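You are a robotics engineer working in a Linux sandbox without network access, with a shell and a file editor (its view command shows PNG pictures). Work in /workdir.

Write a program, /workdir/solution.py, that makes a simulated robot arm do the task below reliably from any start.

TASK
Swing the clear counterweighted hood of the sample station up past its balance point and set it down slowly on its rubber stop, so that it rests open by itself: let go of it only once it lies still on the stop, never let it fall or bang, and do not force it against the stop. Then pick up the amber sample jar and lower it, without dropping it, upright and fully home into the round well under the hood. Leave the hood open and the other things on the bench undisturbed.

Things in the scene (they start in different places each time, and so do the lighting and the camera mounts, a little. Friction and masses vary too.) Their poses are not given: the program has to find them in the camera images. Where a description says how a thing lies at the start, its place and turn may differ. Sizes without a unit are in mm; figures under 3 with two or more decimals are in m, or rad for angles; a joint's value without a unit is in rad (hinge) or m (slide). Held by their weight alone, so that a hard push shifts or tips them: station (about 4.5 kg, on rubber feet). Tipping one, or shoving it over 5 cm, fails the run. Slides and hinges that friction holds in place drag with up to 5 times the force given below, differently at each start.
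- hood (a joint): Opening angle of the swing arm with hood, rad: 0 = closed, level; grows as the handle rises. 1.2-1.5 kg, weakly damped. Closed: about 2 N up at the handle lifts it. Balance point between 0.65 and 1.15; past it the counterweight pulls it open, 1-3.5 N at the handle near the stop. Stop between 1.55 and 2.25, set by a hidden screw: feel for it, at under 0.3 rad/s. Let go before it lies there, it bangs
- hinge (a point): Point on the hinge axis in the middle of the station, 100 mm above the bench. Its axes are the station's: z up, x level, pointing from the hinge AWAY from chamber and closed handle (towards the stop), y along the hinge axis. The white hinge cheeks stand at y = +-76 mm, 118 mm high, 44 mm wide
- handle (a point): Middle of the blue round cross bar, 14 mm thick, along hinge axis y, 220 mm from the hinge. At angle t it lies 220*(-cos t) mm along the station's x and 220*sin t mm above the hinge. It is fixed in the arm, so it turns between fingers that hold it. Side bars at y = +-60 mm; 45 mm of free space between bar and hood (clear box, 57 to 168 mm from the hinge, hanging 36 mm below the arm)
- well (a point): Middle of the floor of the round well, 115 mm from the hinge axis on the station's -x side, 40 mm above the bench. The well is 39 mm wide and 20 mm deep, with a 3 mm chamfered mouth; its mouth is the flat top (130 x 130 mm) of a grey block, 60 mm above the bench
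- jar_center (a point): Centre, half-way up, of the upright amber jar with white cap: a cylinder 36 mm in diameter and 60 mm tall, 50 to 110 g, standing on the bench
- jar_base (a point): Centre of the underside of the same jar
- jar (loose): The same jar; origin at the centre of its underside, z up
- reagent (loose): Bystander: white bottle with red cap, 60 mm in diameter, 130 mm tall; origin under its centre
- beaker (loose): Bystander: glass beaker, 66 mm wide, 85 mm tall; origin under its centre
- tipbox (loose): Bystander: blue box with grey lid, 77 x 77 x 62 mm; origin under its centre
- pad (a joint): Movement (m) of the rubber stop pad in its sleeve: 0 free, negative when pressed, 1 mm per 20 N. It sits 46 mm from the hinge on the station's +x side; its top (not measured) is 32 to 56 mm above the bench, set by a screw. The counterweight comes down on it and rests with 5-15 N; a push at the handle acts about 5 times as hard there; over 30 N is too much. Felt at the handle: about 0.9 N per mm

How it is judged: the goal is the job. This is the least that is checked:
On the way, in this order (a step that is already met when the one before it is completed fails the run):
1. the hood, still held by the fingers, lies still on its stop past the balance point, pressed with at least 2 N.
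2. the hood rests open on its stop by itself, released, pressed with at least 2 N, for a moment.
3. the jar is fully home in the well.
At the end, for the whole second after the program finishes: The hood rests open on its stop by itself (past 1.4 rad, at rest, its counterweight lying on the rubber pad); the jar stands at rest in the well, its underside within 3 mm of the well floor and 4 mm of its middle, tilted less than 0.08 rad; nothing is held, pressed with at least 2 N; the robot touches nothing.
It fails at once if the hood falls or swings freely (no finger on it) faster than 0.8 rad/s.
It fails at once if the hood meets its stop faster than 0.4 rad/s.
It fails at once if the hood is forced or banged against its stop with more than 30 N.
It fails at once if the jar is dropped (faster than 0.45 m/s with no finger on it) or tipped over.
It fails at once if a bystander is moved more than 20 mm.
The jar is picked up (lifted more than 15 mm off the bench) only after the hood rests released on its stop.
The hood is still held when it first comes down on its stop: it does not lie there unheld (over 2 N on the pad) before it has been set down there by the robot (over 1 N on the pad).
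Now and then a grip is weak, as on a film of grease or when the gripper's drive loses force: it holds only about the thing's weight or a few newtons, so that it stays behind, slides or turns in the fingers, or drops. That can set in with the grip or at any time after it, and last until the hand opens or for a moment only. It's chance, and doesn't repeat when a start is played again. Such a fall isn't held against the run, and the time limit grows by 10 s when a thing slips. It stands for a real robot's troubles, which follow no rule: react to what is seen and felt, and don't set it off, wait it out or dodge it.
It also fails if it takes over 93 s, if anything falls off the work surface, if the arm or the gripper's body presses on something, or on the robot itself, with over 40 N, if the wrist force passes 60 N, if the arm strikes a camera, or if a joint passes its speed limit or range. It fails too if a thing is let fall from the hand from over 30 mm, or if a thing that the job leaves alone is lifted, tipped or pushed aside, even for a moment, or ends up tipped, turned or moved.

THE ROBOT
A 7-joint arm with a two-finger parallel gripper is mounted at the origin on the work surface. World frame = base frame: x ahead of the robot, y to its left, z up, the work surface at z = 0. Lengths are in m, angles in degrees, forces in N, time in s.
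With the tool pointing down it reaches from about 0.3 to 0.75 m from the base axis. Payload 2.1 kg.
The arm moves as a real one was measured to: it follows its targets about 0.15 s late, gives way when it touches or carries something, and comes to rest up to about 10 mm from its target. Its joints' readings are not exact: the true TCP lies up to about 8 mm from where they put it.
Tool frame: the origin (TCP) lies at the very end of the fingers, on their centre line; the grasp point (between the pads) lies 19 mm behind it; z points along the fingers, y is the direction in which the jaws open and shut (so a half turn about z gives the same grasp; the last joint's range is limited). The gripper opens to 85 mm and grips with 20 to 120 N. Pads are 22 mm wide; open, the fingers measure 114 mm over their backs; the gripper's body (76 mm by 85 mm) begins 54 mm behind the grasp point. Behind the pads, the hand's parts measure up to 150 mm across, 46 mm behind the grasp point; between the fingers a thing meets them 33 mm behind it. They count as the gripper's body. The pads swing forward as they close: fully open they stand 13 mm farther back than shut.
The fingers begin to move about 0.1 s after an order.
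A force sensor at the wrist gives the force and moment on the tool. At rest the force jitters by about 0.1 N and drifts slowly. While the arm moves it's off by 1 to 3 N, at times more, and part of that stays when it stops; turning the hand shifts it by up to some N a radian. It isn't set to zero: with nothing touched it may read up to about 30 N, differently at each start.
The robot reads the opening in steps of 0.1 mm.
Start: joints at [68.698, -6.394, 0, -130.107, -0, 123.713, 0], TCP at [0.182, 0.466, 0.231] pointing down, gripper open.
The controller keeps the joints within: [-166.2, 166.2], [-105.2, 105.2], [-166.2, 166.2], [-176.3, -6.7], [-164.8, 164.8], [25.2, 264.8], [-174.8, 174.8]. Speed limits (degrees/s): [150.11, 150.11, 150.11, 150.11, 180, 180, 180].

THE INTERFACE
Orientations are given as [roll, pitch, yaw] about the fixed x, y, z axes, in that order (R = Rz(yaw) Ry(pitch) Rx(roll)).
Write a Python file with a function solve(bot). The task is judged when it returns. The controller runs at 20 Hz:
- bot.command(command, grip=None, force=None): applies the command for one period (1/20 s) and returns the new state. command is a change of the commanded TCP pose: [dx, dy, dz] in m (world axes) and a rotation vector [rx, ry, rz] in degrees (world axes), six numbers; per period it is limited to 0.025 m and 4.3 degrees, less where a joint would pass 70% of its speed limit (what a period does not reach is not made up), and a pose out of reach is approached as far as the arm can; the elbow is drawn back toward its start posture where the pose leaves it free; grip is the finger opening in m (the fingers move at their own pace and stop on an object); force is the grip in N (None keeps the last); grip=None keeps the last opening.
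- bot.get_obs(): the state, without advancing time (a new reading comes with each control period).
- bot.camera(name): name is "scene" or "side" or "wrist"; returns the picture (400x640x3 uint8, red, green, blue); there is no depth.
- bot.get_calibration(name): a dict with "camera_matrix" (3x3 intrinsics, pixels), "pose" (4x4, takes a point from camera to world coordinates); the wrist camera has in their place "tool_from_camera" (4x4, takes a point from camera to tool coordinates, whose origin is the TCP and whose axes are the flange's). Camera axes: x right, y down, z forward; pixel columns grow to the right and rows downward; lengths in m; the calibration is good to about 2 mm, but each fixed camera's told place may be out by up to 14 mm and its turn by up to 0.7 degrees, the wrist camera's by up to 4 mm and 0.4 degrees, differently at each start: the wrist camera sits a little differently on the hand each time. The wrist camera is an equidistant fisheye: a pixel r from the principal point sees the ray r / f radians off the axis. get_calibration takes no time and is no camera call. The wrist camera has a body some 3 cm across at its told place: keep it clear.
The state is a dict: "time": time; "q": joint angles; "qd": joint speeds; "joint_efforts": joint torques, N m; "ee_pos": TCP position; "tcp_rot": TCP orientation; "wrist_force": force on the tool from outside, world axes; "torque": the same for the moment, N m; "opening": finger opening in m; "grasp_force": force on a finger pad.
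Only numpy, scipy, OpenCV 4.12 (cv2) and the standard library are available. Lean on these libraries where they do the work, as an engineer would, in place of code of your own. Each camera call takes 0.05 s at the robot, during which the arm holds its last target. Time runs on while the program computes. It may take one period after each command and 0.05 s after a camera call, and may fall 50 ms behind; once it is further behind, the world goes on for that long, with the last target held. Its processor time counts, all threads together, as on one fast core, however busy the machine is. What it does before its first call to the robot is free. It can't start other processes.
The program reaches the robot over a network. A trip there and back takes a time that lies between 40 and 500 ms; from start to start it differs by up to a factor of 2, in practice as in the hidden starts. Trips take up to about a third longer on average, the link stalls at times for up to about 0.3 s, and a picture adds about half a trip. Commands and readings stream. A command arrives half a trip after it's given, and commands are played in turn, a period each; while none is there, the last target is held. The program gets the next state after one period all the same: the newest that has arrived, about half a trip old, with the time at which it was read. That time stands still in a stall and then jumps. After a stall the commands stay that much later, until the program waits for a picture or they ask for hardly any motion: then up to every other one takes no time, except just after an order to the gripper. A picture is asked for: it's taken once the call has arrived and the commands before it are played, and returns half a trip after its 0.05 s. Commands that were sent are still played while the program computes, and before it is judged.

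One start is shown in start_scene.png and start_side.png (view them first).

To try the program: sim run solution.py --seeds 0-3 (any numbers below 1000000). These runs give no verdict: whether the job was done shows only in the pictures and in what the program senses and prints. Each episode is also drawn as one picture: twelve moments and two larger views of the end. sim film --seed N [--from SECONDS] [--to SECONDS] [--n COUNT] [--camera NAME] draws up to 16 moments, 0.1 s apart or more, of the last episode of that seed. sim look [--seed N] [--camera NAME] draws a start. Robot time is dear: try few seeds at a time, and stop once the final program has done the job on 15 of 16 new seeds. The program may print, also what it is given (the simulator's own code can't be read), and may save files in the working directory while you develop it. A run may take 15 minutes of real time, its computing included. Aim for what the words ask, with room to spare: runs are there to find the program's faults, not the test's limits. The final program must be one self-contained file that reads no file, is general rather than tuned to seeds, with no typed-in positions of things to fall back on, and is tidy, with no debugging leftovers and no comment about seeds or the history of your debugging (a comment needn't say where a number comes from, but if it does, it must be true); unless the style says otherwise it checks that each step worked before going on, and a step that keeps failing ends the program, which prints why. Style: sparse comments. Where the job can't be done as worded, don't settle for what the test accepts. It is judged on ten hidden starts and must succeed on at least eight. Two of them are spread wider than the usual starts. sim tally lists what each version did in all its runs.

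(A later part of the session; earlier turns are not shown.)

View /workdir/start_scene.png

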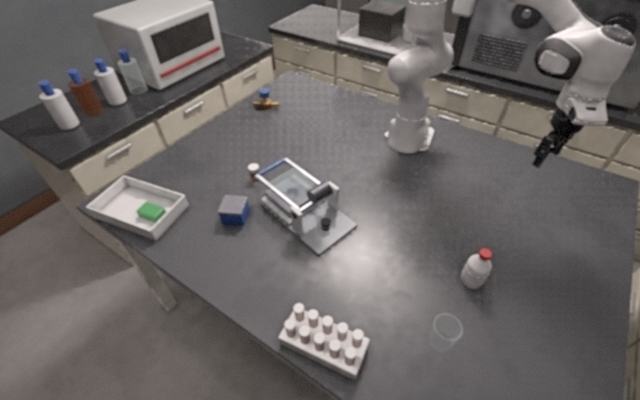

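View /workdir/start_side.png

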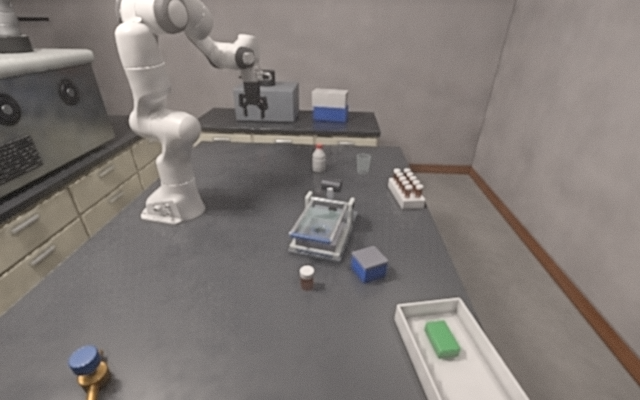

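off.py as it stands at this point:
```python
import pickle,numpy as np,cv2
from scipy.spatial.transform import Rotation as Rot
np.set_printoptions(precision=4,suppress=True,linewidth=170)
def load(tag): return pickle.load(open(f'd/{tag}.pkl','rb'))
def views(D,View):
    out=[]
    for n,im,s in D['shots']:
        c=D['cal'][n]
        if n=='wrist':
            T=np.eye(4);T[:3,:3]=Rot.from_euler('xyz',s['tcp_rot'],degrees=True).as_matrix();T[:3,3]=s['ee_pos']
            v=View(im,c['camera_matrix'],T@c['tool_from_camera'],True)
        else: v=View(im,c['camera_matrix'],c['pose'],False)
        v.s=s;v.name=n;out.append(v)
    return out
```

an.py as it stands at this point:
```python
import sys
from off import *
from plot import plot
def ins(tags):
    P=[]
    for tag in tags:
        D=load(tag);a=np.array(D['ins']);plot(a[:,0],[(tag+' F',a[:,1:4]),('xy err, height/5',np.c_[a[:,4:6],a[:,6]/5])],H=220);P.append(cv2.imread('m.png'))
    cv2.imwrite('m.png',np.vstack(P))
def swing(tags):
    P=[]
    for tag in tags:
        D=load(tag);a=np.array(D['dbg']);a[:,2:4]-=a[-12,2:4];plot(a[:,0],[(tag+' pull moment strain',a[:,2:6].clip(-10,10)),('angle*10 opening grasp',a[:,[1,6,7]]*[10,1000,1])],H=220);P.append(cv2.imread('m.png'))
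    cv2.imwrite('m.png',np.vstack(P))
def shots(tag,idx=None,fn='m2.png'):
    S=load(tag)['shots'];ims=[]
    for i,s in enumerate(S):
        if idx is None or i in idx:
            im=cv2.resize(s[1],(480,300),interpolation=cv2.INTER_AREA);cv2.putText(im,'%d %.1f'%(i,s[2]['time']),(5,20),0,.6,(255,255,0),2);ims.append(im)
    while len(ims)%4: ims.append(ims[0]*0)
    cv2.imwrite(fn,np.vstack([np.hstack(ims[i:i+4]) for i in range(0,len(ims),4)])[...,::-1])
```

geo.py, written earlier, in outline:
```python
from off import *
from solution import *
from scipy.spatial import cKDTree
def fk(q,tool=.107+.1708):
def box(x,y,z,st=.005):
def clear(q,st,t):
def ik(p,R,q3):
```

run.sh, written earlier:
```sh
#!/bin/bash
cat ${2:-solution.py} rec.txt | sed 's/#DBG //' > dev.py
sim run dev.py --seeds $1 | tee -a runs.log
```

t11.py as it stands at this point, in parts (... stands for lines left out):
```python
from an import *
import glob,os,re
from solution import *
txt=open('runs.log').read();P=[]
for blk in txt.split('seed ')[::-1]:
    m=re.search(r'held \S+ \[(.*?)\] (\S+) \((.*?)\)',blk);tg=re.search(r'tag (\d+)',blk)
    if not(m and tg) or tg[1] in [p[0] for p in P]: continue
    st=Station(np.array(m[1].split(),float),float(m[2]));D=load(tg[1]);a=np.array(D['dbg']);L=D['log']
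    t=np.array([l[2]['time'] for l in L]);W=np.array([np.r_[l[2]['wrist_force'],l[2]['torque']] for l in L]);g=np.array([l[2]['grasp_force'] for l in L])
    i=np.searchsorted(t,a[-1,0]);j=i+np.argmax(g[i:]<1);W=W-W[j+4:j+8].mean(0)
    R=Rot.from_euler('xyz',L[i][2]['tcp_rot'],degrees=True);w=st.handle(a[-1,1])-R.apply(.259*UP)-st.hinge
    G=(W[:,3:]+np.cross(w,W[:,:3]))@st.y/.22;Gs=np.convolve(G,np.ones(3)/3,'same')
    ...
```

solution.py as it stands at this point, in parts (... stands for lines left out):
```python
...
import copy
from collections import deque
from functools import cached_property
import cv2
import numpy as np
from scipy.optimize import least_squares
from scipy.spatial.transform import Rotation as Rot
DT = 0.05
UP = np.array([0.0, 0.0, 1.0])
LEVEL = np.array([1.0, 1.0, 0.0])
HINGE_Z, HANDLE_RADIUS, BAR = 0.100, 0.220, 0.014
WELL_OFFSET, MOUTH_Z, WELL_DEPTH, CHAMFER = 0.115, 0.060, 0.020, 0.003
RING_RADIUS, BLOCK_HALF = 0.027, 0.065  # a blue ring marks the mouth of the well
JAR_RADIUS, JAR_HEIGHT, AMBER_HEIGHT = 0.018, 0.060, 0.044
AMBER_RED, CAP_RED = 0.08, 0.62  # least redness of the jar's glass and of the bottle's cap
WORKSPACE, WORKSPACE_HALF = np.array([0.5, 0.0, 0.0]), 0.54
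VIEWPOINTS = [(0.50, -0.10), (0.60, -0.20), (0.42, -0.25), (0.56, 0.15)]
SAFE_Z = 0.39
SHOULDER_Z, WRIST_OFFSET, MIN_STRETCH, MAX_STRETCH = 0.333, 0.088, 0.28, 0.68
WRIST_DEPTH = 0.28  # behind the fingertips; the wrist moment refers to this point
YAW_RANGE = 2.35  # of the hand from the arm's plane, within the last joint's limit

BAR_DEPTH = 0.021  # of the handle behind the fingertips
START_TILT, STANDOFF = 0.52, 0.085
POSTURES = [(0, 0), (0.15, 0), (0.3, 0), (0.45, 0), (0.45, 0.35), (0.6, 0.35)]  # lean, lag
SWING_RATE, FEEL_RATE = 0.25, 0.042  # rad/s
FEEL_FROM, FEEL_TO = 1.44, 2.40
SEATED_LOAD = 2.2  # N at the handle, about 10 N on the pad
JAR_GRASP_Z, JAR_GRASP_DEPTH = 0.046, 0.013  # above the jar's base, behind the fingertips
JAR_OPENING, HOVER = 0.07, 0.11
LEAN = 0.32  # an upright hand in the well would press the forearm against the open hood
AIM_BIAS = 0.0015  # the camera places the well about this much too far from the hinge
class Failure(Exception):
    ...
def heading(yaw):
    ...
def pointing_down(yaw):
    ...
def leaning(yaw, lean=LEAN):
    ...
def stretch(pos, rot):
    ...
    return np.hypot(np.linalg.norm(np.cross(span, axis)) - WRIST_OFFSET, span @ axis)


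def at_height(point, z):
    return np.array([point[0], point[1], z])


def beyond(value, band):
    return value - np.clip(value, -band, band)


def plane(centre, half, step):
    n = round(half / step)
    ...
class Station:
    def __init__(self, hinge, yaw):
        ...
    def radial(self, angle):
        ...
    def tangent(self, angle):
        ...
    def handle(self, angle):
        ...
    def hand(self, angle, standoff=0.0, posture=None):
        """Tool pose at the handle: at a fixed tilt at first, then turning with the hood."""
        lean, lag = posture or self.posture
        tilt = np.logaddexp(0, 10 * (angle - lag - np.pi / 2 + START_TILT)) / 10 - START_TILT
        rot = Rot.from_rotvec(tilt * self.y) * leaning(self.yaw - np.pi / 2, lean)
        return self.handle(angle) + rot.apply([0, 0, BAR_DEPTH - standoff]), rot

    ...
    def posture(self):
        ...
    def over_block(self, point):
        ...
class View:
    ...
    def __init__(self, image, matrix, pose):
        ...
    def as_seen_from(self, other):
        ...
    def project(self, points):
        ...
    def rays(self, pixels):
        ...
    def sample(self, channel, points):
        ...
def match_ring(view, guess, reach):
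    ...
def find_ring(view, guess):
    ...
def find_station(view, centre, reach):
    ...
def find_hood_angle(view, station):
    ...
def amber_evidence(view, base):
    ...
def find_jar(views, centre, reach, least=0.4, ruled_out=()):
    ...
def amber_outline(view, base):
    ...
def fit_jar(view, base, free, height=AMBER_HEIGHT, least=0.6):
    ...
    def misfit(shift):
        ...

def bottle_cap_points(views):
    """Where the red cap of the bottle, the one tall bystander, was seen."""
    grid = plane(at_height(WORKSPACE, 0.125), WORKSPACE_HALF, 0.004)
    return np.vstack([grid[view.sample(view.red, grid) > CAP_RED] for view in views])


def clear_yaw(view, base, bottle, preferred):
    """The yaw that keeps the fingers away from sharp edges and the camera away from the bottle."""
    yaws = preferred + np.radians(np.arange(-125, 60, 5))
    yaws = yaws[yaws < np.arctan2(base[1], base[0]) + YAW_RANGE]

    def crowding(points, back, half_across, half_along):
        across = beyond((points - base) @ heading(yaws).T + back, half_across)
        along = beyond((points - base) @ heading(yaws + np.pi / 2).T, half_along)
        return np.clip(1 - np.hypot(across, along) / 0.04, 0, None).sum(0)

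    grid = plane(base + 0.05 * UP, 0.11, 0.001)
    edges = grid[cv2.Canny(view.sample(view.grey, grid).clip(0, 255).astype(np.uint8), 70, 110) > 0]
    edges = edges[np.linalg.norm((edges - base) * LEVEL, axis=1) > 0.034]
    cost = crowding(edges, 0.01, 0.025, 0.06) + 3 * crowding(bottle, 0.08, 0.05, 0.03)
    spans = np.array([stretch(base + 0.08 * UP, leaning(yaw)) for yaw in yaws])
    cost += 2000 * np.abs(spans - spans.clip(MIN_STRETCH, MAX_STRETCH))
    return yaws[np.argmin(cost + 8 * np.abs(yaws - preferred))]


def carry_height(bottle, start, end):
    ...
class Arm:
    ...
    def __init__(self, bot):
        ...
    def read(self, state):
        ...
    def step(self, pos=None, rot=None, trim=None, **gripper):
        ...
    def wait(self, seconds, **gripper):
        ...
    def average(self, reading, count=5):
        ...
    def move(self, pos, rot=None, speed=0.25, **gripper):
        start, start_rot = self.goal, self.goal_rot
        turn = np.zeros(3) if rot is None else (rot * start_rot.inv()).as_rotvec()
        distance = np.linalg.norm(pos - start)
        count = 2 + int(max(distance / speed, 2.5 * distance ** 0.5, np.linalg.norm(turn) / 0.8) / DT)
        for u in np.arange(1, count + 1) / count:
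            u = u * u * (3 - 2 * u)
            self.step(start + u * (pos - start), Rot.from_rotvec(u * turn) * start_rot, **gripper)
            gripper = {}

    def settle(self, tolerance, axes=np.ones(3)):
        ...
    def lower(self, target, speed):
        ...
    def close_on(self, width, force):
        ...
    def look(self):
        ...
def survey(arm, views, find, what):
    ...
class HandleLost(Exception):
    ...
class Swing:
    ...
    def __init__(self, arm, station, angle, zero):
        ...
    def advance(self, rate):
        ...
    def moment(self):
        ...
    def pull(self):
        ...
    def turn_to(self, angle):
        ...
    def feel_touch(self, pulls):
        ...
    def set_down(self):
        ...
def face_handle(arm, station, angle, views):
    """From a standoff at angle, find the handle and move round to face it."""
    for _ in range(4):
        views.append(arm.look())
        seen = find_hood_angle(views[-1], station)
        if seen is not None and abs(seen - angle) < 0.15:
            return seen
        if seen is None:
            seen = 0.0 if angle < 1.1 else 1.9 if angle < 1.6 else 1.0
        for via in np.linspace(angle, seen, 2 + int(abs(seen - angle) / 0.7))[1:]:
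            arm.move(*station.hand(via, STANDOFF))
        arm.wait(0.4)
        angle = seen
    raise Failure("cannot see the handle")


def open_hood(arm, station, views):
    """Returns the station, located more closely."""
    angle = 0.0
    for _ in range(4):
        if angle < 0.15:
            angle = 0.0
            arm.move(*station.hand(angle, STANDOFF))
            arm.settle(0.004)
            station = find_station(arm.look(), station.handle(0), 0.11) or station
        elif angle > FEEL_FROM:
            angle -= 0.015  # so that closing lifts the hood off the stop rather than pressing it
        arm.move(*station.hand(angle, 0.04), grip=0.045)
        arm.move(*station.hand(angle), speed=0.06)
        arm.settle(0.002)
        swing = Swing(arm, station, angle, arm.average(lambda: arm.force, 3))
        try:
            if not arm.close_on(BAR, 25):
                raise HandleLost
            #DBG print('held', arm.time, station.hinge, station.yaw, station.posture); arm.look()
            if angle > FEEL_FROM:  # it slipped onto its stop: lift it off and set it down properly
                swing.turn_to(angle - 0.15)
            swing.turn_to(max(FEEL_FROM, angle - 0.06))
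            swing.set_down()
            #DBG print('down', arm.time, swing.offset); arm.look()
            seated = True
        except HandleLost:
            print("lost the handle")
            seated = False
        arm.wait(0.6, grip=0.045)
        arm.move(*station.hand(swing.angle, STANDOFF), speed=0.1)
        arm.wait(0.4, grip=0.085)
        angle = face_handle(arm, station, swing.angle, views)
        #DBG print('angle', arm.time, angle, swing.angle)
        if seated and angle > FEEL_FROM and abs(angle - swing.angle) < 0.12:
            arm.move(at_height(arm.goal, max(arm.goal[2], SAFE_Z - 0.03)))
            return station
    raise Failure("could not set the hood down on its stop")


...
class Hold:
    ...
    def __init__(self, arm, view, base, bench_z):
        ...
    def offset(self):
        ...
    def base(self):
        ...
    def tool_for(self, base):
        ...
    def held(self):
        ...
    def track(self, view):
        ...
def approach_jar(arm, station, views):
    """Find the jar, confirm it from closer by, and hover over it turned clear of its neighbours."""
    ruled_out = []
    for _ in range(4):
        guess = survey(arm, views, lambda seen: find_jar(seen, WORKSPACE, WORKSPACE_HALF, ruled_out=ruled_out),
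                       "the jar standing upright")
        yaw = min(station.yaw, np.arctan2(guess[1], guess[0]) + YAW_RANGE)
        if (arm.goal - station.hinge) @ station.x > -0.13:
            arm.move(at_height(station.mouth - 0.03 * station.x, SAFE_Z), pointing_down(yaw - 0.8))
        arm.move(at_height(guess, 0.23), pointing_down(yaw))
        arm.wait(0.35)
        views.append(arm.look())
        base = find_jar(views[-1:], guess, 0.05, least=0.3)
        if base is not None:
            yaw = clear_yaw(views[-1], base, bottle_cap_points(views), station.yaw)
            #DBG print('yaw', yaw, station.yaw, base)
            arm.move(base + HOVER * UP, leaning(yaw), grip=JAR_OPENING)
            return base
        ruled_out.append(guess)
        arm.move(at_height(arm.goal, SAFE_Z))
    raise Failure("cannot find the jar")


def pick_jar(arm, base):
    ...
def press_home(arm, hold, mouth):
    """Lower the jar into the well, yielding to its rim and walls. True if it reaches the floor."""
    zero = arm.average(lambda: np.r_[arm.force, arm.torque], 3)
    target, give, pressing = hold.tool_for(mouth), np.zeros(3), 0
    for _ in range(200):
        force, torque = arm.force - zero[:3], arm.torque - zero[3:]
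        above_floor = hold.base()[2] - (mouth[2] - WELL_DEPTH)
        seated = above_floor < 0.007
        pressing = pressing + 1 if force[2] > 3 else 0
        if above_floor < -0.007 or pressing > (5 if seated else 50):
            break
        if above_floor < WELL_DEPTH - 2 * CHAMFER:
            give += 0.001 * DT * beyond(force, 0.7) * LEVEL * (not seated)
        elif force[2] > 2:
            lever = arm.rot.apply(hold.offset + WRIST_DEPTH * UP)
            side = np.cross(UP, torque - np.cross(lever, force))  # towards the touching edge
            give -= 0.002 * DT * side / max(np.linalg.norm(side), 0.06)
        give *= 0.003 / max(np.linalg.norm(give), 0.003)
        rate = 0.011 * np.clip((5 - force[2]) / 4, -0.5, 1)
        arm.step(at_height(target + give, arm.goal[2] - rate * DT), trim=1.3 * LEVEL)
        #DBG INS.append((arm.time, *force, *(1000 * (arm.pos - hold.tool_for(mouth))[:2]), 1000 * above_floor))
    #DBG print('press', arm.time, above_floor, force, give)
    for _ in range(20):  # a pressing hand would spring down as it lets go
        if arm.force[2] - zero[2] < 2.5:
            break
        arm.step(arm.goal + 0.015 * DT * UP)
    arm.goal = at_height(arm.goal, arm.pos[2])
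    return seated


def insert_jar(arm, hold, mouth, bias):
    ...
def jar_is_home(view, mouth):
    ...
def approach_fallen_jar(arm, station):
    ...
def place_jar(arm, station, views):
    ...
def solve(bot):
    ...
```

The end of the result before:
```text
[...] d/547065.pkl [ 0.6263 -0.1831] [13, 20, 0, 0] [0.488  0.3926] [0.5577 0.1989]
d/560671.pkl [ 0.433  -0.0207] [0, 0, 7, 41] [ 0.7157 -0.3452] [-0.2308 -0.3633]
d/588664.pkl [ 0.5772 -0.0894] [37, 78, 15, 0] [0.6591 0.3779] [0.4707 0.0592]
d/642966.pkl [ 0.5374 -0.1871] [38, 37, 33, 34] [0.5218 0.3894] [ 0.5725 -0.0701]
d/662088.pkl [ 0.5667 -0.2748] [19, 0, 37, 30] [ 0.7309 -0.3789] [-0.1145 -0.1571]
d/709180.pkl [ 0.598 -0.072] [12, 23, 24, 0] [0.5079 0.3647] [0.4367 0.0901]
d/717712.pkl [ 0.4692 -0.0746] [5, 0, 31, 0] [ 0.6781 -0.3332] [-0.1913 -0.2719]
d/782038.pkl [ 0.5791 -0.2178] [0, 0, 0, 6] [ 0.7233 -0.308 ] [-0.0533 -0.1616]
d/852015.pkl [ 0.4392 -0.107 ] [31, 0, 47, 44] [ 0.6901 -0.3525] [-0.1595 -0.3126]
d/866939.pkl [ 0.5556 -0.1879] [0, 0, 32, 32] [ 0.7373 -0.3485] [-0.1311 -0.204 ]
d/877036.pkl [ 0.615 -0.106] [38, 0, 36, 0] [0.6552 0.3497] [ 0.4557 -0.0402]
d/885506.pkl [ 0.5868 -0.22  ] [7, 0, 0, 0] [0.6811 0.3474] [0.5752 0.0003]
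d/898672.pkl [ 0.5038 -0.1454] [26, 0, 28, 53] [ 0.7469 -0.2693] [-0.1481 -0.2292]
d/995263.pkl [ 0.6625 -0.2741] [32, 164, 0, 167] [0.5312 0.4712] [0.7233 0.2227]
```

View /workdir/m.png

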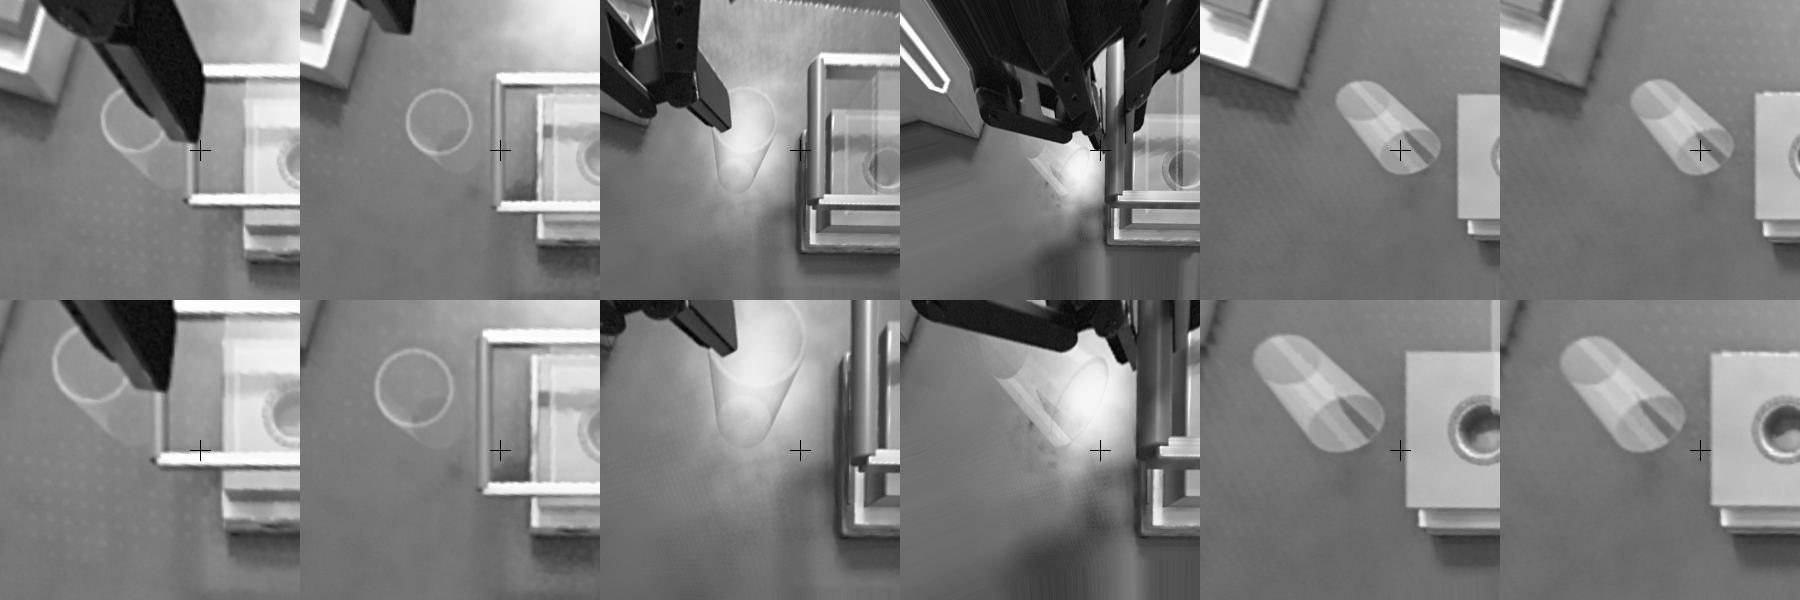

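```bash
cd /workdir; cat > t12.py <<'E'
from off import *
from solution import *
import re,sys
txt=open('runs.log').read()+open('inj.log').read();done=set()
for blk in txt.split('seed ')[::-1]:
    m=re.search(r'held \S+ \[(.*?)\] (\S+) \((.*?)\)',blk);tg=re.search(r'tag (\d+)',blk)
    if not(m and tg) or tg[1] in done or (sys.argv[1:] and blk.split(':')[0] not in sys.argv[1:]): continue
    done.add(tg[1]);lean=eval(m[3])[0];out=[]
    for v in views(load(tg[1]),lambda a,b,c,d:View(a,b,c)):
        if .01<v.s['opening']<.02:
            R=Rot.from_euler('xyz',v.s['tcp_rot'],degrees=True);ds=[]
            for row in range(168,190,3):
                p=v.blue[row-1:row+2,240:350].mean(0);p=((p/np.percentile(p,85)-.3)/.4).clip(0,1);k=np.where(p>.5)[0]
                if len(k)<10: continue
                c=int(np.median(k));w=p[max(0,c-28):c+28].sum()
                ray=R.inv().apply(v.rays(np.array([[240.+c,row]]))[0]);eye=R.inv().apply(v.eye-v.s['ee_pos'])
                n=np.array([-np.sin(lean),0,np.cos(lean)]);n=np.array([np.sin(lean),0,np.cos(lean)]) if 0 else n
                perp=.007/np.sin(w/316.57/2);ds.append(-(eye@n+perp)/n[2]*1000)
            out.append(round(np.median(ds)))
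    print(blk[:3],m[3],out)
E
python3 t12.py
```

```text
29: 0, 0 [10, 8]
28: 0.45, 0.35 [-52, -22]
27: 0.3, 0 [2, -3]
26: 0, 0 [18, 0]
25: 0.15, 0 [7, -23]
24: 0.15, 0 [11, -2]
23: 0.45, 0.35 [-11, -21]
22: 0, 0 [22, 3]
21: 0.3, 0 [-20, -5]
15: 0.45, 0 [-22, -12]
20: 0.3, 0 [2, -6]
19: 0.45, 0 [0, -4]
18: 0.45, 0.35 [-8, -8]
17: 0.3, 0 [-2, -6]
16: 0.45, 0.35 [-7, -12]
```

```bash
cd /workdir; cat > t12.py <<'E'
from off import *
from solution import *
import re,sys
txt=open('runs.log').read()+open('inj.log').read();done=set();I=[]
for blk in txt.split('seed ')[::-1]:
    m=re.search(r'held \S+ \[(.*?)\] (\S+) \((.*?)\)',blk);tg=re.search(r'tag (\d+)',blk)
    if not(m and tg) or tg[1] in done or (sys.argv[1:] and blk.split(':')[0] not in sys.argv[1:]): continue
    done.add(tg[1]);st=Station(np.array(m[1].split(),float),float(m[2]));out=[];D=load(tg[1])
    for v,sh in zip(views(D,lambda a,b,c,d:View(a,b,c)),D['shots']):
        if .01<v.s['opening']<.02:
            z=Rot.from_euler('xyz',v.s['tcp_rot'],degrees=True).apply(UP);n=z-(z@st.y)*st.y;n/=np.linalg.norm(n);u=np.cross(n,st.y)
            th=np.arange(-.25,.25,.0005);al=np.linspace(.016,.03,12)
            c=v.s['ee_pos']-.02*z;d=(c-v.eye)@n;a0=(c-v.eye)@st.y
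            P=v.eye+d*(n+np.tan(th)[:,None]*u)[None]+(a0+al)[:,None,None]*st.y
            im=v.sample(sh[1].astype('f'),P).mean(0);b=im[:,2]-im[:,0];k=np.where(b>.4*b.max())[0]
            g=np.linalg.norm(np.gradient(cv2.GaussianBlur(im,(1,0),0,sigmaY=4),axis=0),axis=1)
            e=[j-18+np.argmax(g[j-18:j+18]) for j in(k[0],k[-1])];w=th[e[1]]-th[e[0]]
            dist=.007/np.sin(w/2)*np.cos(th[e].mean());out.append(round(1000*(.02-(dist-d)/(z@n))))
    print(blk[:3],m[3],out)
E
python3 t12.py
```

```text
29: 0, 0 [24, 19]
Traceback (most recent call last):
  File "/workdir/t12.py", line 17, in <module>
    e=[j-18+np.argmax(g[j-18:j+18]) for j in(k[0],k[-1])];w=th[e[1]]-th[e[0]]
            ~~~~~~~~~^^^^^^^^^^^^^^
ValueError: attempt to get argmax of an empty sequence
```

```bash
cd /workdir; sed -i 's/k=np.where(b>.4\*b.max())\[0\]/b[:250]=b[-250:]=0;k=np.where(b>.4*b.max())[0]/; s/al=np.linspace(.016,.03,12)/al=np.linspace(.022,.034,12)/' t12.py; python3 t12.py
```

```text
29: 0, 0 [-10, 3]
28: 0.45, 0.35 [-193, -190]
27: 0.3, 0 [-26, -39]
26: 0, 0 [-4, -6]
25: 0.15, 0 [-80, -120]
24: 0.15, 0 [-137, -76]
23: 0.45, 0.35 [-102, -80]
22: 0, 0 [-22, -2]
21: 0.3, 0 [-107, -68]
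15: 0.45, 0 [-1241, -332]
20: 0.3, 0 [-22, -195]
19: 0.45, 0 [-280, -160]
18: 0.45, 0.35 [-112, -78]
17: 0.3, 0 [-73, -62]
16: 0.45, 0.35 [-148, -193]
```

```bash
cd /workdir; sed -i 's/b\[:250\]=b\[-250:\]=0/b[:30]=b[-30:]=0/' t12.py; python3 t12.py
```

```text
29: 0, 0 [29, 18]
28: 0.45, 0.35 [0, 14]
27: 0.3, 0 [24, 22]
26: 0, 0 [104, 11]
25: 0.15, 0 [98, -3]
24: 0.15, 0 [-25, 16]
23: 0.45, 0.35 [25, 21]
22: 0, 0 [104, 13]
21: 0.3, 0 [26, 11]
15: 0.45, 0 [-20, -6]
20: 0.3, 0 [23, -47]
19: 0.45, 0 [14, 7]
18: 0.45, 0.35 [20, 23]
17: 0.3, 0 [-2, 13]
16: 0.45, 0.35 [16, 2]
```

```bash
cd /workdir; cat > t12.py <<'E'
from an import *
from solution import *
import re,sys
txt=open('runs.log').read()+open('inj.log').read();done=set();Y=[];I=[]
for blk in txt.split('seed ')[::-1]:
    m=re.search(r'held \S+ \[(.*?)\] (\S+) \((.*?)\)',blk);tg=re.search(r'tag (\d+)',blk)
    if not(m and tg) or tg[1] in done or (sys.argv[1:] and blk.split(':')[0] not in sys.argv[1:]): continue
    done.add(tg[1]);st=Station(np.array(m[1].split(),float),float(m[2]));D=load(tg[1]);a=np.array(D['dbg']);L=D['log']
    t=np.array([l[2]['time'] for l in L]);out=[]
    for ang in(0,.3,.6,.9,1.2,1.45,3):
        s=L[np.searchsorted(t,a[min(len(a)-1,np.argmax(a[:,1]>=ang) if ang<3 else 9999),0])][2]
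        z=Rot.from_euler('xyz',s['tcp_rot'],degrees=True).apply(UP);p=s['ee_pos']-.021*z-st.hinge
        out.append(round(1000*(np.hypot(p@st.x,p[2])-.22)))
    print(blk[:3],m[3],out)
    S=[s for s in D['shots'] if .01<s[2]['opening']<.02]
    if len(S)>1: I.append(np.vstack([cv2.putText(s[1][120:330,230:355].copy(),blk[:2],(0,15),0,.5,(255,255,0)) for s in S[-2:]]))
cv2.imwrite('m.png',np.hstack(I)[...,::-1])
E
python3 t12.py
```

View /workdir/m.png

```text
29: 0, 0 [-3, -3, 0, 2, 3, 5, 8]
28: 0.45, 0.35 [-2, -1, 1, 4, 4, 6, 7]
27: 0.3, 0 [-4, -3, 0, 3, 5, 5, 6]
26: 0, 0 [-4, -3, 6, 10, 11, 12, 15]
25: 0.15, 0 [-4, -3, 0, 3, 4, 6, 10]
24: 0.15, 0 [-5, -4, -1, 1, 2, 5, 8]
23: 0.45, 0.35 [-4, -3, 0, 4, 4, 7, 9]
22: 0, 0 [-1, 0, 1, 3, 5, 6, 7]
21: 0.3, 0 [0, 0, 2, 4, 3, 4, 4]
15: 0.45, 0 [-7, -6, -4, -1, 2, 5, 8]
20: 0.3, 0 [-8, -7, -3, 1, 4, 8, 14]
19: 0.45, 0 [-3, -2, 0, 1, 4, 5, 7]
18: 0.45, 0.35 [-8, -6, -3, 1, 3, 5, 7]
17: 0.3, 0 [-10, -9, -5, 0, 3, 8, 16]
16: 0.45, 0.35 [-9, -8, -4, 0, 2, 5, 10]
```

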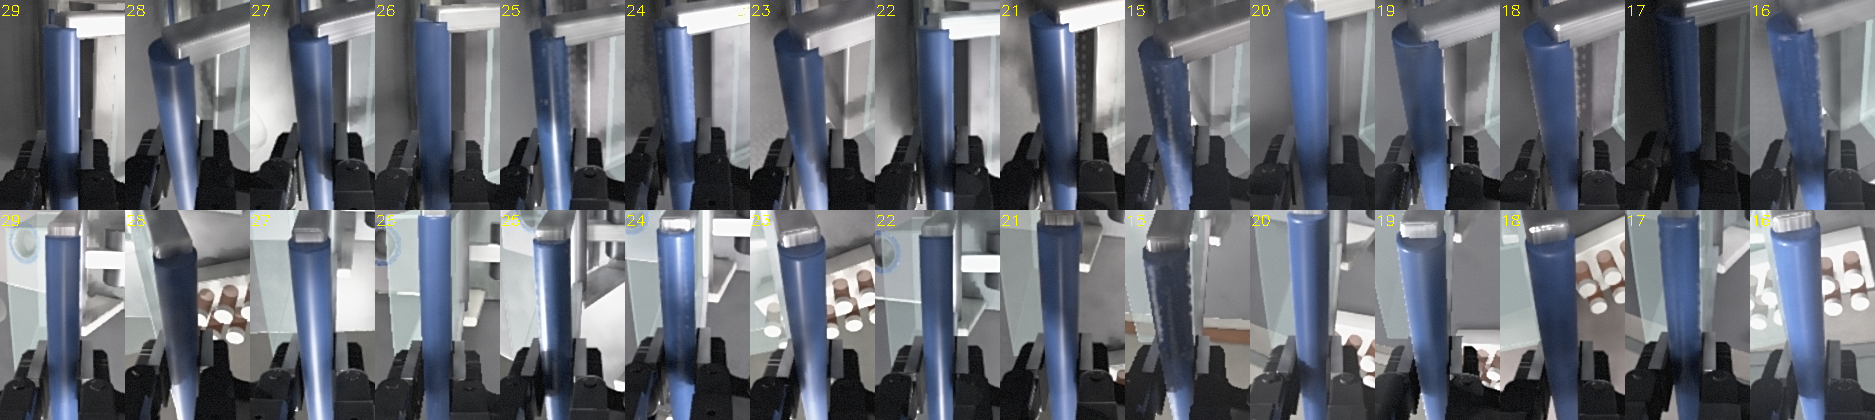

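```bash
cd /workdir; python3 - <<'E'
s=open('solution.py').read()
def rep(a,b):
    global s
    assert s.count(a)==1,a
    s=s.replace(a,b)
rep('''        """Tool pose at the handle: at a fixed tilt at first, then turning with the hood."""
        lean, lag = posture or self.posture
        tilt = np.logaddexp(0, 10 * (angle - lag - np.pi / 2 + START_TILT)) / 10 - START_TILT
''','''        """Tool pose at the handle: untilted among the things on the bench, later turning with the hood."""
        lean, lag = posture or self.posture
        tilt = smoothstep(angle / ALIGNED_FROM) * (angle - lag - np.pi / 2)
''')
rep("return self.handle(angle) + rot.apply([0, 0, BAR_DEPTH - standoff]), rot","return self.handle(angle) + BAR_SHIFT * self.y + rot.apply([0, 0, BAR_DEPTH - standoff]), rot")
rep("START_TILT, STANDOFF = 0.52, 0.085\n","BAR_SHIFT, BAR_OPENING, STANDOFF = 0.016, 0.038, 0.085\nALIGNED_FROM = 1.38\n")
rep('''def beyond(''','''def smoothstep(u):
    u = np.clip(u, 0, 1)
    return u * u * (3 - 2 * u)


def beyond(''')
rep('''        for u in np.arange(1, count + 1) / count:
            u = u * u * (3 - 2 * u)
            self.step(start + u * (pos - start), Rot.from_rotvec(u * turn) * start_rot, **gripper)
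            gripper = {}
''','''        for u in smoothstep(np.arange(1, count + 1) / count):
            self.step(start + u * (pos - start), Rot.from_rotvec(u * turn) * start_rot, **gripper)
            gripper = {}
''')
a=s.index('        arm.move(*station.hand(angle, 0.04), grip=0.045)');b=s.index("            #DBG print('held'")
s=s[:a]+'''        arm.move(*station.hand(angle, 0.036), grip=BAR_OPENING)
        arm.settle(0.002)
        swing = Swing(arm, station, angle, arm.force)
        try:
            arm.move(*station.hand(angle), speed=0.06)
            arm.wait(0.25)
            if np.linalg.norm(arm.force - swing.zero) > 8:
                raise HandleLost
            arm.settle(0.002)
            swing.zero = arm.average(lambda: arm.force, 3)
            if not arm.close_on(BAR, 25):
                raise HandleLost
'''+s[b:]
rep("arm.wait(0.6, grip=0.045)","arm.wait(0.6, grip=BAR_OPENING)")
rep("        arm.wait(0.4, grip=0.085)\n        angle = face","        arm.wait(0.4, grip=0.085)\n        angle = face")
rep("if above_floor < -0.007 or pressing","if not hold.held() or above_floor < -0.007 or pressing")
open('solution.py','w').write(s)
E
./run.sh 27 | grep -vE "fit z|cand"
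sed -i "s/o\['opening'\]+.006/o['opening']+GAP/" inj.txt
inj(){ cat solution.py rec.txt inj.txt | sed "s/#DBG //; s/COND/$2/; s/GAP/$3/" > devinj.py; sim run devinj.py --seeds $1 | tee -a inj.log | grep -vE "fit|cand"; }
inj 30 "o['opening']<.02 and o['ee_pos'][2]>.11" .008
inj 31 "o['opening']<.02 and o['time']>18" .06
```

```text
seed 27: ran (59.72 s, 0.06 s of it while the program computed)
  peaks (forces smoothed over 0.04 s; joint_speed as a share of its limit): {'wrist_N': 8.06, 'joint_speed': 0.6}
  printed:
    held 12.2583 [ 0.6962 -0.051   0.1   ] 1.4601391871829597 (0.3, 0)
      load 25.3167 1.661 2.36
    down 26.0667 [-0.0045  0.0001  0.0051]
    angle 28.3833 1.6500000000000015 1.660662568566281
    yaw 1.4601391871829597 1.4601391871829597 [ 0.352 -0.304  0.   ]
       fit xyz [ 0.3521 -0.3036  0.0052] [0.0001 0.0004 0.0052] 1.0
       fit xy [ 0.3527 -0.3025  0.0052] [0.0006 0.0011] 1.0
    lifted 38.0667 [-0.0142 -0.0018  0.0308] [ 0.3561 -0.3061  0.0121]
    the jar slips
       fit xyz [ 0.3578 -0.3094  0.0059] [ 0.0058 -0.0054  0.0059] 1.0
       fit xy [ 0.3574 -0.3091  0.0059] [-0.0004  0.0004] 1.0
    lifted 44.775 [-0.013  -0.0013  0.0298] [ 0.3634 -0.3162  0.0217]
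    ring 49.6917 [ 0.6708 -0.1655  0.0659] [0.0007 0.001  0.0352]
    ring 51.0583 [ 0.6711 -0.1652  0.0659] [-0.0033  0.0022  0.0183]
    press 55.5417 0.002073183737693489 [-0.7978 -0.3635  4.8665] [0. 0. 0.]
       fit xy [ 0.6717 -0.1669  0.0629] [ 0.0008 -0.002 ] 0.69
    done: the hood is open and the jar is in the well
    tag 995263
seed 27 drawn, picture: /workdir/pics/film_35_27.png
1 run
seed 30: ran (61.78 s, 0.07 s of it while the program computed)
  peaks (forces smoothed over 0.04 s; joint_speed as a share of its limit): {'wrist_N': 7.91, 'joint_speed': 0.51}
  printed:
    held 8.6667 [0.5589 0.0192 0.1   ] 1.6092389156497575 (0, 0)
    INJECT 10.0917
    lost the handle
    angle 14.2417 0.10250000000000017 0.41550000000000026
    held 18.5083 [0.5574 0.0179 0.1   ] 1.6137805831878054 (0, 0)
      load 33.1167 1.73 1.74
      load 33.875 1.736 2.54
    down 34.625 [-0.0052  0.0032  0.0055]
    angle 36.7917 1.7150000000000016 1.7362625685662807
    yaw 1.6137805831878054 1.6137805831878054 [ 0.442 -0.394  0.   ]
    lifted 46.8917 [-0.012   0.0013  0.0301] [ 0.4483 -0.3944  0.0149]
    ring 51.6833 [ 0.5539 -0.087   0.0588] [-0.0004  0.0027  0.0344]
    ring 53.0 [ 0.5543 -0.0865  0.0588] [-0.0008  0.001   0.0186]
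    press 57.8417 1.4440047285749213e-06 [-0.76   -0.2135  4.5892] [0. 0. 0.]
    done: the hood is open and the jar is in the well
    tag 150689
seed 30 drawn, picture: /workdir/pics/film_36_30.png
1 run
seed 31: ran (54.81 s, 0.06 s of it while the program computed)
  peaks (forces smoothed over 0.04 s; joint_speed as a share of its limit): {'wrist_N': 10.51, 'joint_speed': 0.54}
  printed:
    held 9.375 [0.6494 0.093  0.1   ] 1.5400368162044813 (0.3, 0)
    INJECT 18.0333
      load 19.8417 1.554 0.15
      load 20.8833 1.572 -0.06
      load 21.9583 1.591 -0.22
      load 27.0417 1.778 1.87
      load 27.7917 1.785 2.85
    down 28.5417 [-0.007  -0.0015  0.0043]
    angle 30.7167 1.7700000000000016 1.7845625685662805
    yaw 1.5400368162044813 1.5400368162044813 [ 0.584 -0.262  0.   ]
    lifted 40.2583 [-0.0133 -0.0022  0.0306] [ 0.5903 -0.2652  0.0214]
    ring 44.6083 [ 0.6325 -0.025   0.0653] [-0.0013  0.0001  0.0311]
    ring 45.9333 [ 0.6323 -0.0248  0.0653] [0.0008 0.0016 0.0182]
    press 50.8417 -0.00025798854924458103 [-0.7112 -0.4546  4.4311] [0. 0. 0.]
    done: the hood is open and the jar is in the well
    tag 515650
seed 31 drawn, picture: /workdir/pics/film_37_31.png
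1 run
```

```bash
cd /workdir; python3 -c "
from an import *
shots('995263',range(0,8));shots('150689',range(0,8),'m3.png');swing(['995263','150689','515650'])
cv2.imwrite('m2.png',np.vstack([cv2.imread('m2.png'),cv2.imread('m3.png')]))"
```

View /workdir/m2.png

View /workdir/m.png

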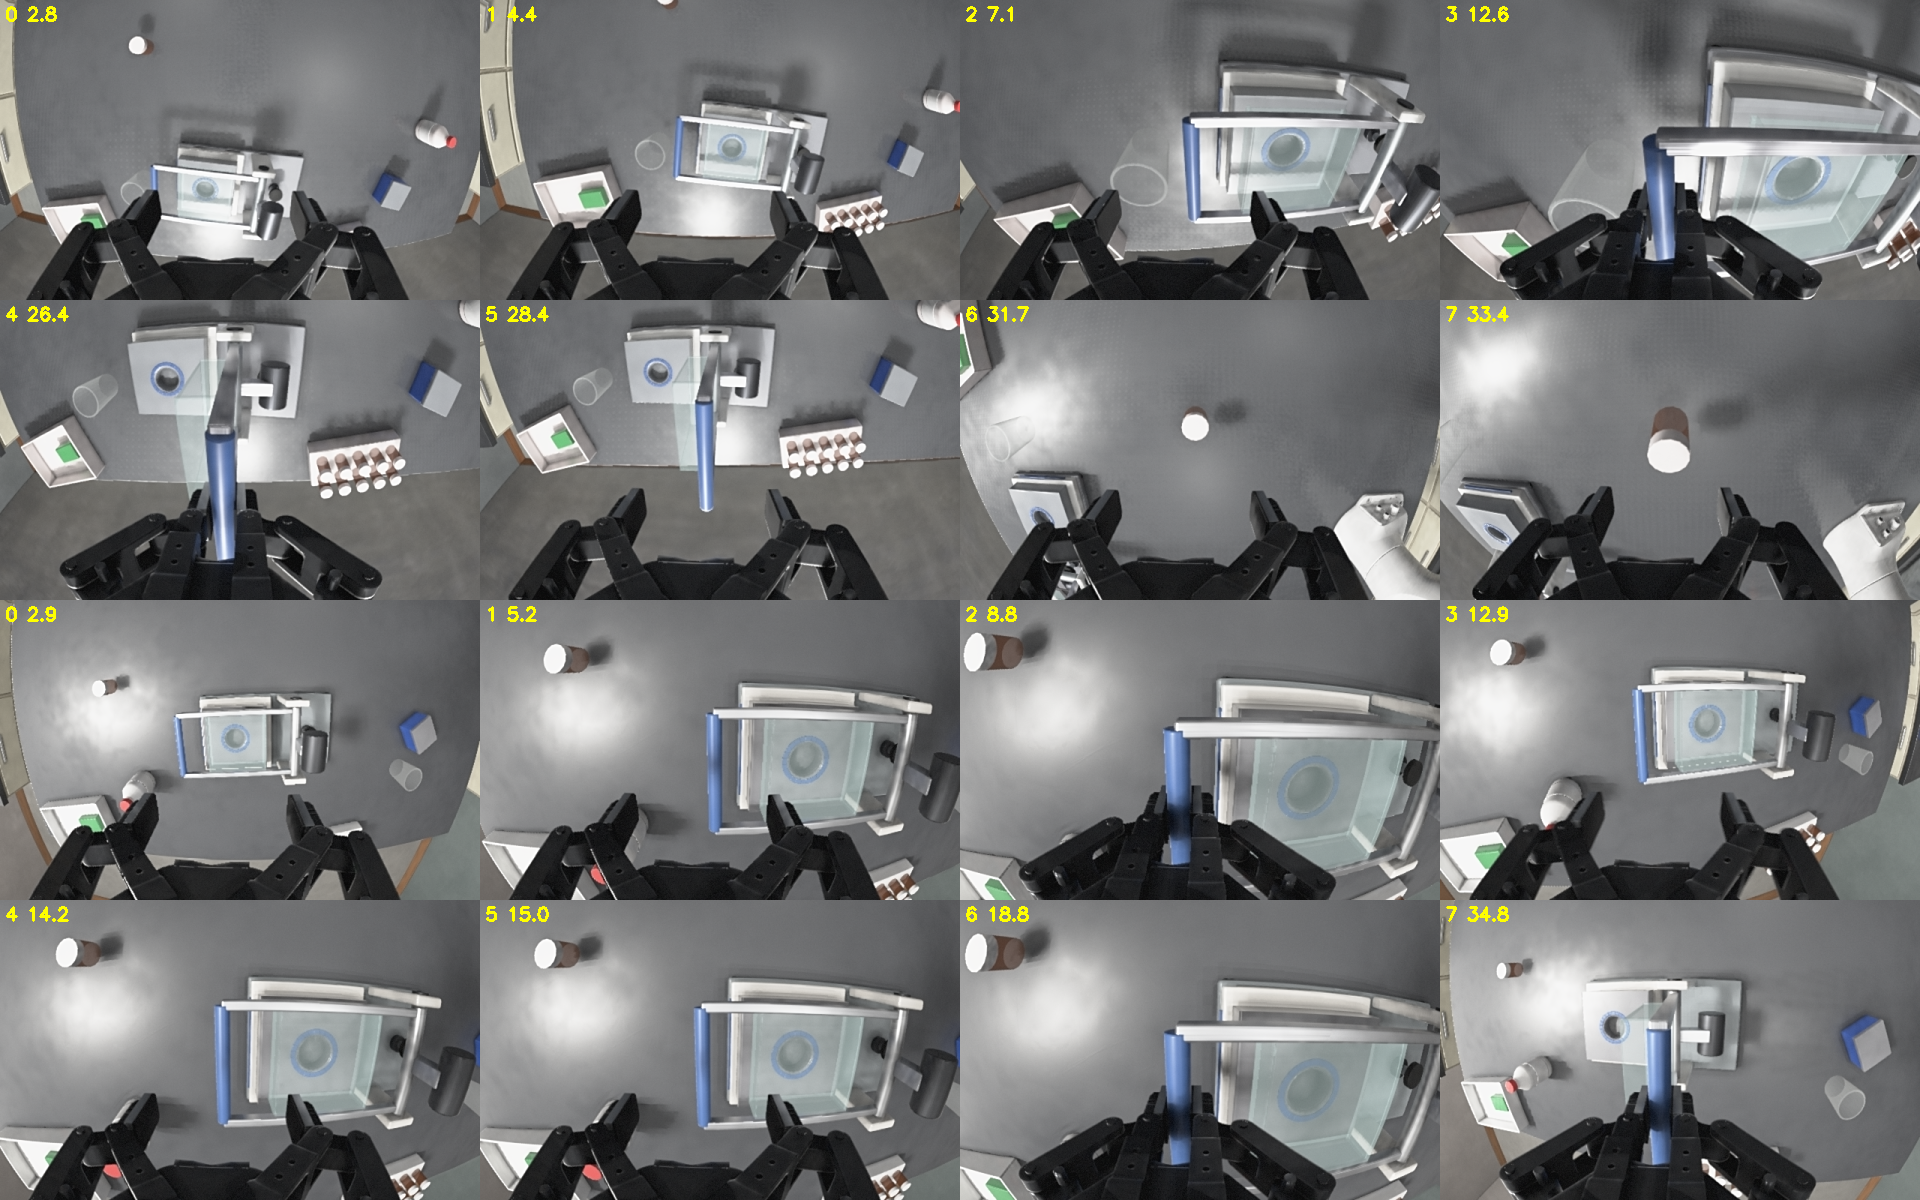

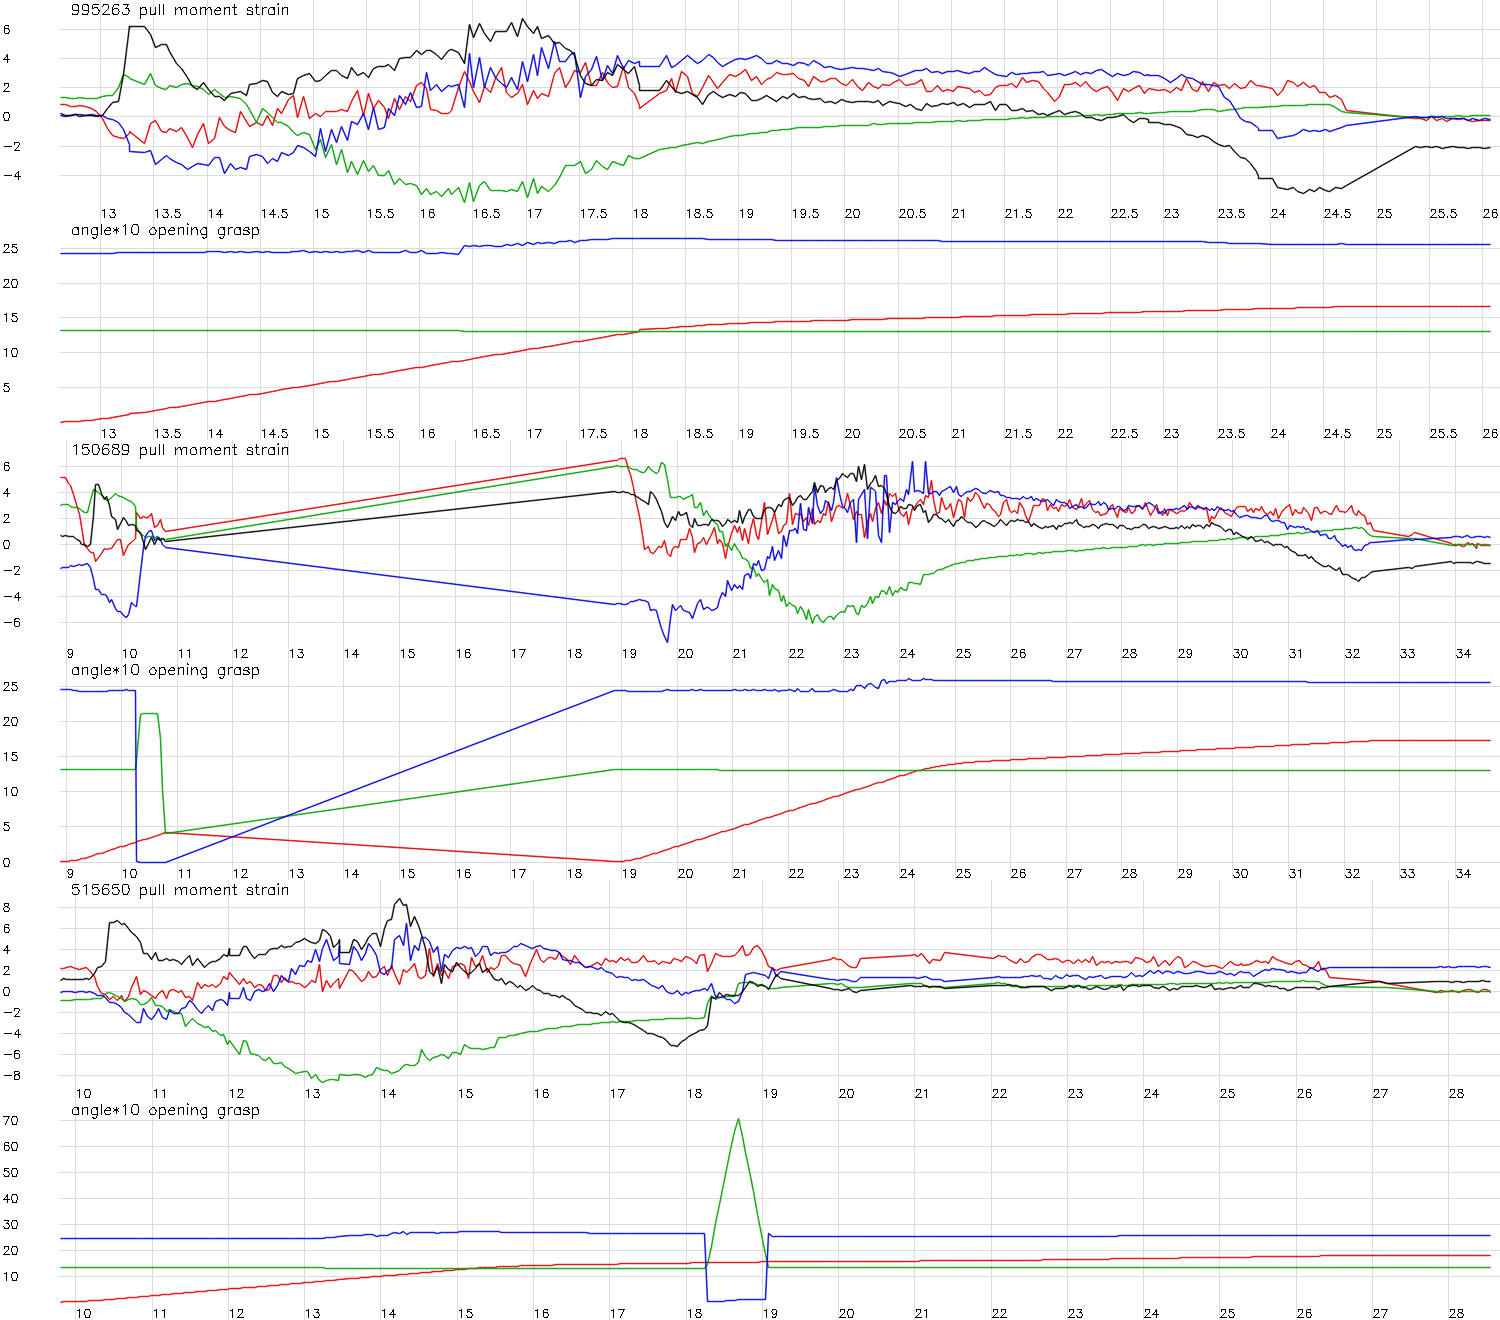

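```bash
cd /workdir; python3 - <<'E'
s=open('solution.py').read()
def rep(a,b):
    global s
    assert s.count(a)==1,a
    s=s.replace(a,b)
rep('''        if seen is not None and abs(seen - angle) < 0.15:
''','''        if seen is not None and seen < 0.35:  # this far below its balance point it falls shut
            return 0.0
        if seen is not None and abs(seen - angle) < 0.15:
''')
rep('''        if angle < 0.15:
            angle = 0.0
''','''        if angle == 0:
''')
rep('''def clear_yaw(view, base, bottle, preferred):
    """The yaw that keeps the fingers away from sharp edges and the camera away from the bottle."""
    yaws = preferred +''','''def clear_yaw(view, station, base, bottle):
    """A yaw in reach that keeps the fingers from sharp edges, the camera from the bottle, the wrist from the hood."""
    yaws = station.yaw +''')
rep('''    return yaws[np.argmin(cost + 8 * np.abs(yaws - preferred))]''','''    wrists = base - WRIST_DEPTH * np.sin(LEAN) * heading(yaws)
    cost += 2000 * ((wrists - station.hinge) @ station.x + 0.23).clip(0)
    return yaws[np.argmin(cost + 8 * np.abs(yaws - station.yaw))]''')
rep("clear_yaw(views[-1], base, bottle_cap_points(views), station.yaw)","clear_yaw(views[-1], station, base, bottle_cap_points(views))")
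open('solution.py','w').write(s)
E
cat > t13.py <<'E'
from geo import *
import re,sys
txt=open('runs.log').read()+open('inj.log').read();done=set()
for blk in txt.split('seed ')[::-1]:
    m=re.search(r'held \S+ \[(.*?)\] (\S+) \((.*?)\)',blk);tg=re.search(r'tag (\d+)',blk);an=re.findall(r'angle (\S+) (\S+)',blk)
    if not(m and tg and an) or tg[1] in done: continue
    done.add(tg[1]);st=Station(np.array(m[1].split(),float),float(m[2]));L=load(tg[1])['log'];t0=float(an[-1][0])
    Q=np.array([l[2]['q'] for l in L]);t=np.array([l[2]['time'] for l in L]);q=np.radians(Q[t>t0][::6])
    print(blk[:3],an[-1][1][:4],np.min([clear(x,st,float(an[-1][1])) for x in q],0),np.min([clear(x,st,1.55) for x in q[len(q)//3:]],0),Q.min(0).round(),Q.max(0).round())
E
python3 t13.py
cat > inj2.txt <<'E'

_cmd=_Rec.command
def _inj(s,c,grip=None,force=None):
    o=_cmd(s,c,grip,force)
    if not hasattr(s,'did') and o['time']>18 and o['opening']<.02: s.did=1;print('INJECT');o=dict(o,opening=0.0)
    return o
_Rec.command=_inj
E
cat solution.py rec.txt inj2.txt | sed "s/#DBG //" > devinj.py; sim run devinj.py --seeds 32 | tee -a inj.log | grep -vE "fit|cand"
```

```text
31: 1.77 [84 82 78] [39 46 60] [ -35.  -32.  -28. -141.  -20.   97. -128.] [ 69.  38.  13. -79.  37. 162.  27.]
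30: 1.71 [50 60 62] [21 34 50] [ -49.  -32.  -28. -141.  -10.  102. -148.] [ 69.  34.  13. -98.  22. 140.  11.]
29: 2.11 [141 129  91] [53 46 51] [ -53.  -32.  -28. -141.  -26.   84. -145.] [ 69.  34.  13. -74.  40. 129.  31.]
28: 2.12 [175 149  82] [80 67 62] [ -26.  -32.  -28. -143.  -28.   96. -144.] [ 69.  39.  18. -82.  89. 159.  54.]
27: 1.67 [53 57 63] [31 37 53] [ -50.  -32.  -28. -141.  -10.   89. -146.] [ 69.  40.  15. -56.  30. 155.   9.]
26: 1.69 [48 58 61] [27 34 50] [ -47.  -32.  -28. -141.  -10.  101. -147.] [  69.   31.   15. -107.   30.  138.   16.]
25: 2.16 [127 119  94] [26 36 53] [ -50.  -32.  -28. -141.  -30.   84. -145.] [ 69.  30.  14. -69.  41. 137.  39.]
24: 1.80 [78 77 71] [27 37 53] [ -31.  -32.  -28. -141.  -20.  102. -134.] [  69.   26.   13. -105.   47.  143.   37.]
23: 1.78 [89 73 68] [44 35 51] [ -31.  -32.  -28. -144.  -18.  101. -102.] [ 69.  27.  22. -93.  92. 167.  48.]
22: 1.83 [79 83 75] [25 39 57] [ -41.  -32.  -28. -141.  -18.   94. -133.] [ 69.  40.  11. -76.  30. 129.  11.]
21: 1.74 [74 72 70] [34 42 56] [ -48.  -32.  -56. -163.  -22.  102. -117.] [ 69.  36.  19. -94.  76. 166.  48.]
15: 1.82 [77 74 69] [23 33 47] [ -36.  -32.  -28. -141.  -35.  101. -132.] [ 69.  26.  11. -91.  72. 153.  44.]
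20: 1.94 [96 90 73] [27 30 41] [ -47.  -32.  -28. -141.  -31.   99. -143.] [ 69.  38.  14. -89.  50. 138.  37.]
19: 1.91 [91 89 73] [29 35 48] [ -39.  -39.  -92. -175.  -36.  102. -127.] [  81.   29.   17. -102.   41.  199.   66.]
18: 1.66 [50 43 47] [26 24 36] [ -40.  -32.  -28. -141.  -10.   98. -108.] [ 69.  28.  24. -83.  77. 170.  24.]
17: 2.02 [109 104  81] [28 33 49] [ -48.  -32.  -28. -141.  -33.   98. -134.] [ 69.  49.  14. -74.  49. 137.  37.]
16: 1.84 [90 75 64] [34 29 39] [ -46.  -32.  -28. -141.  -13.   95. -134.] [ 69.  40.  15. -72.  70. 154.  34.]
seed 32: ran (61.29 s, 0.12 s of it while the program computed)
  peaks (forces smoothed over 0.04 s; joint_speed as a share of its limit): {'wrist_N': 8.52, 'joint_speed': 0.56}
  printed:
    held 9.6583 [0.6691 0.123  0.1   ] 1.4464413512741916 (0.45, 0)
    INJECT
    lost the handle
    angle 21.6583 1.7400000000000015 1.4905625685662818
    held 27.7583 [0.6691 0.123  0.1   ] 1.4464413512741916 (0.45, 0)
      load 33.25 1.741 3.18
    down 34.0 [-0.0034  0.0005  0.0007]
    angle 36.4333 1.7325000000000017 1.741043514344512
    yaw 1.4464413512741916 1.4464413512741916 [ 0.496 -0.31   0.   ]
    lifted 45.8 [-0.0157  0.0013  0.0306] [ 0.5063 -0.3158  0.0263]
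    ring 50.9583 [0.6374 0.0095 0.0695] [0.0015 0.002  0.0353]
    ring 52.7167 [0.6372 0.0095 0.0695] [-0.0006 -0.0001  0.0174]
    press 57.4167 0.0009384160266538571 [-0.6705 -0.3198  4.4201] [0. 0. 0.]
    done: the hood is open and the jar is in the well
    tag 610434
seed 32 drawn, picture: /workdir/pics/film_38_32.png
1 run
```

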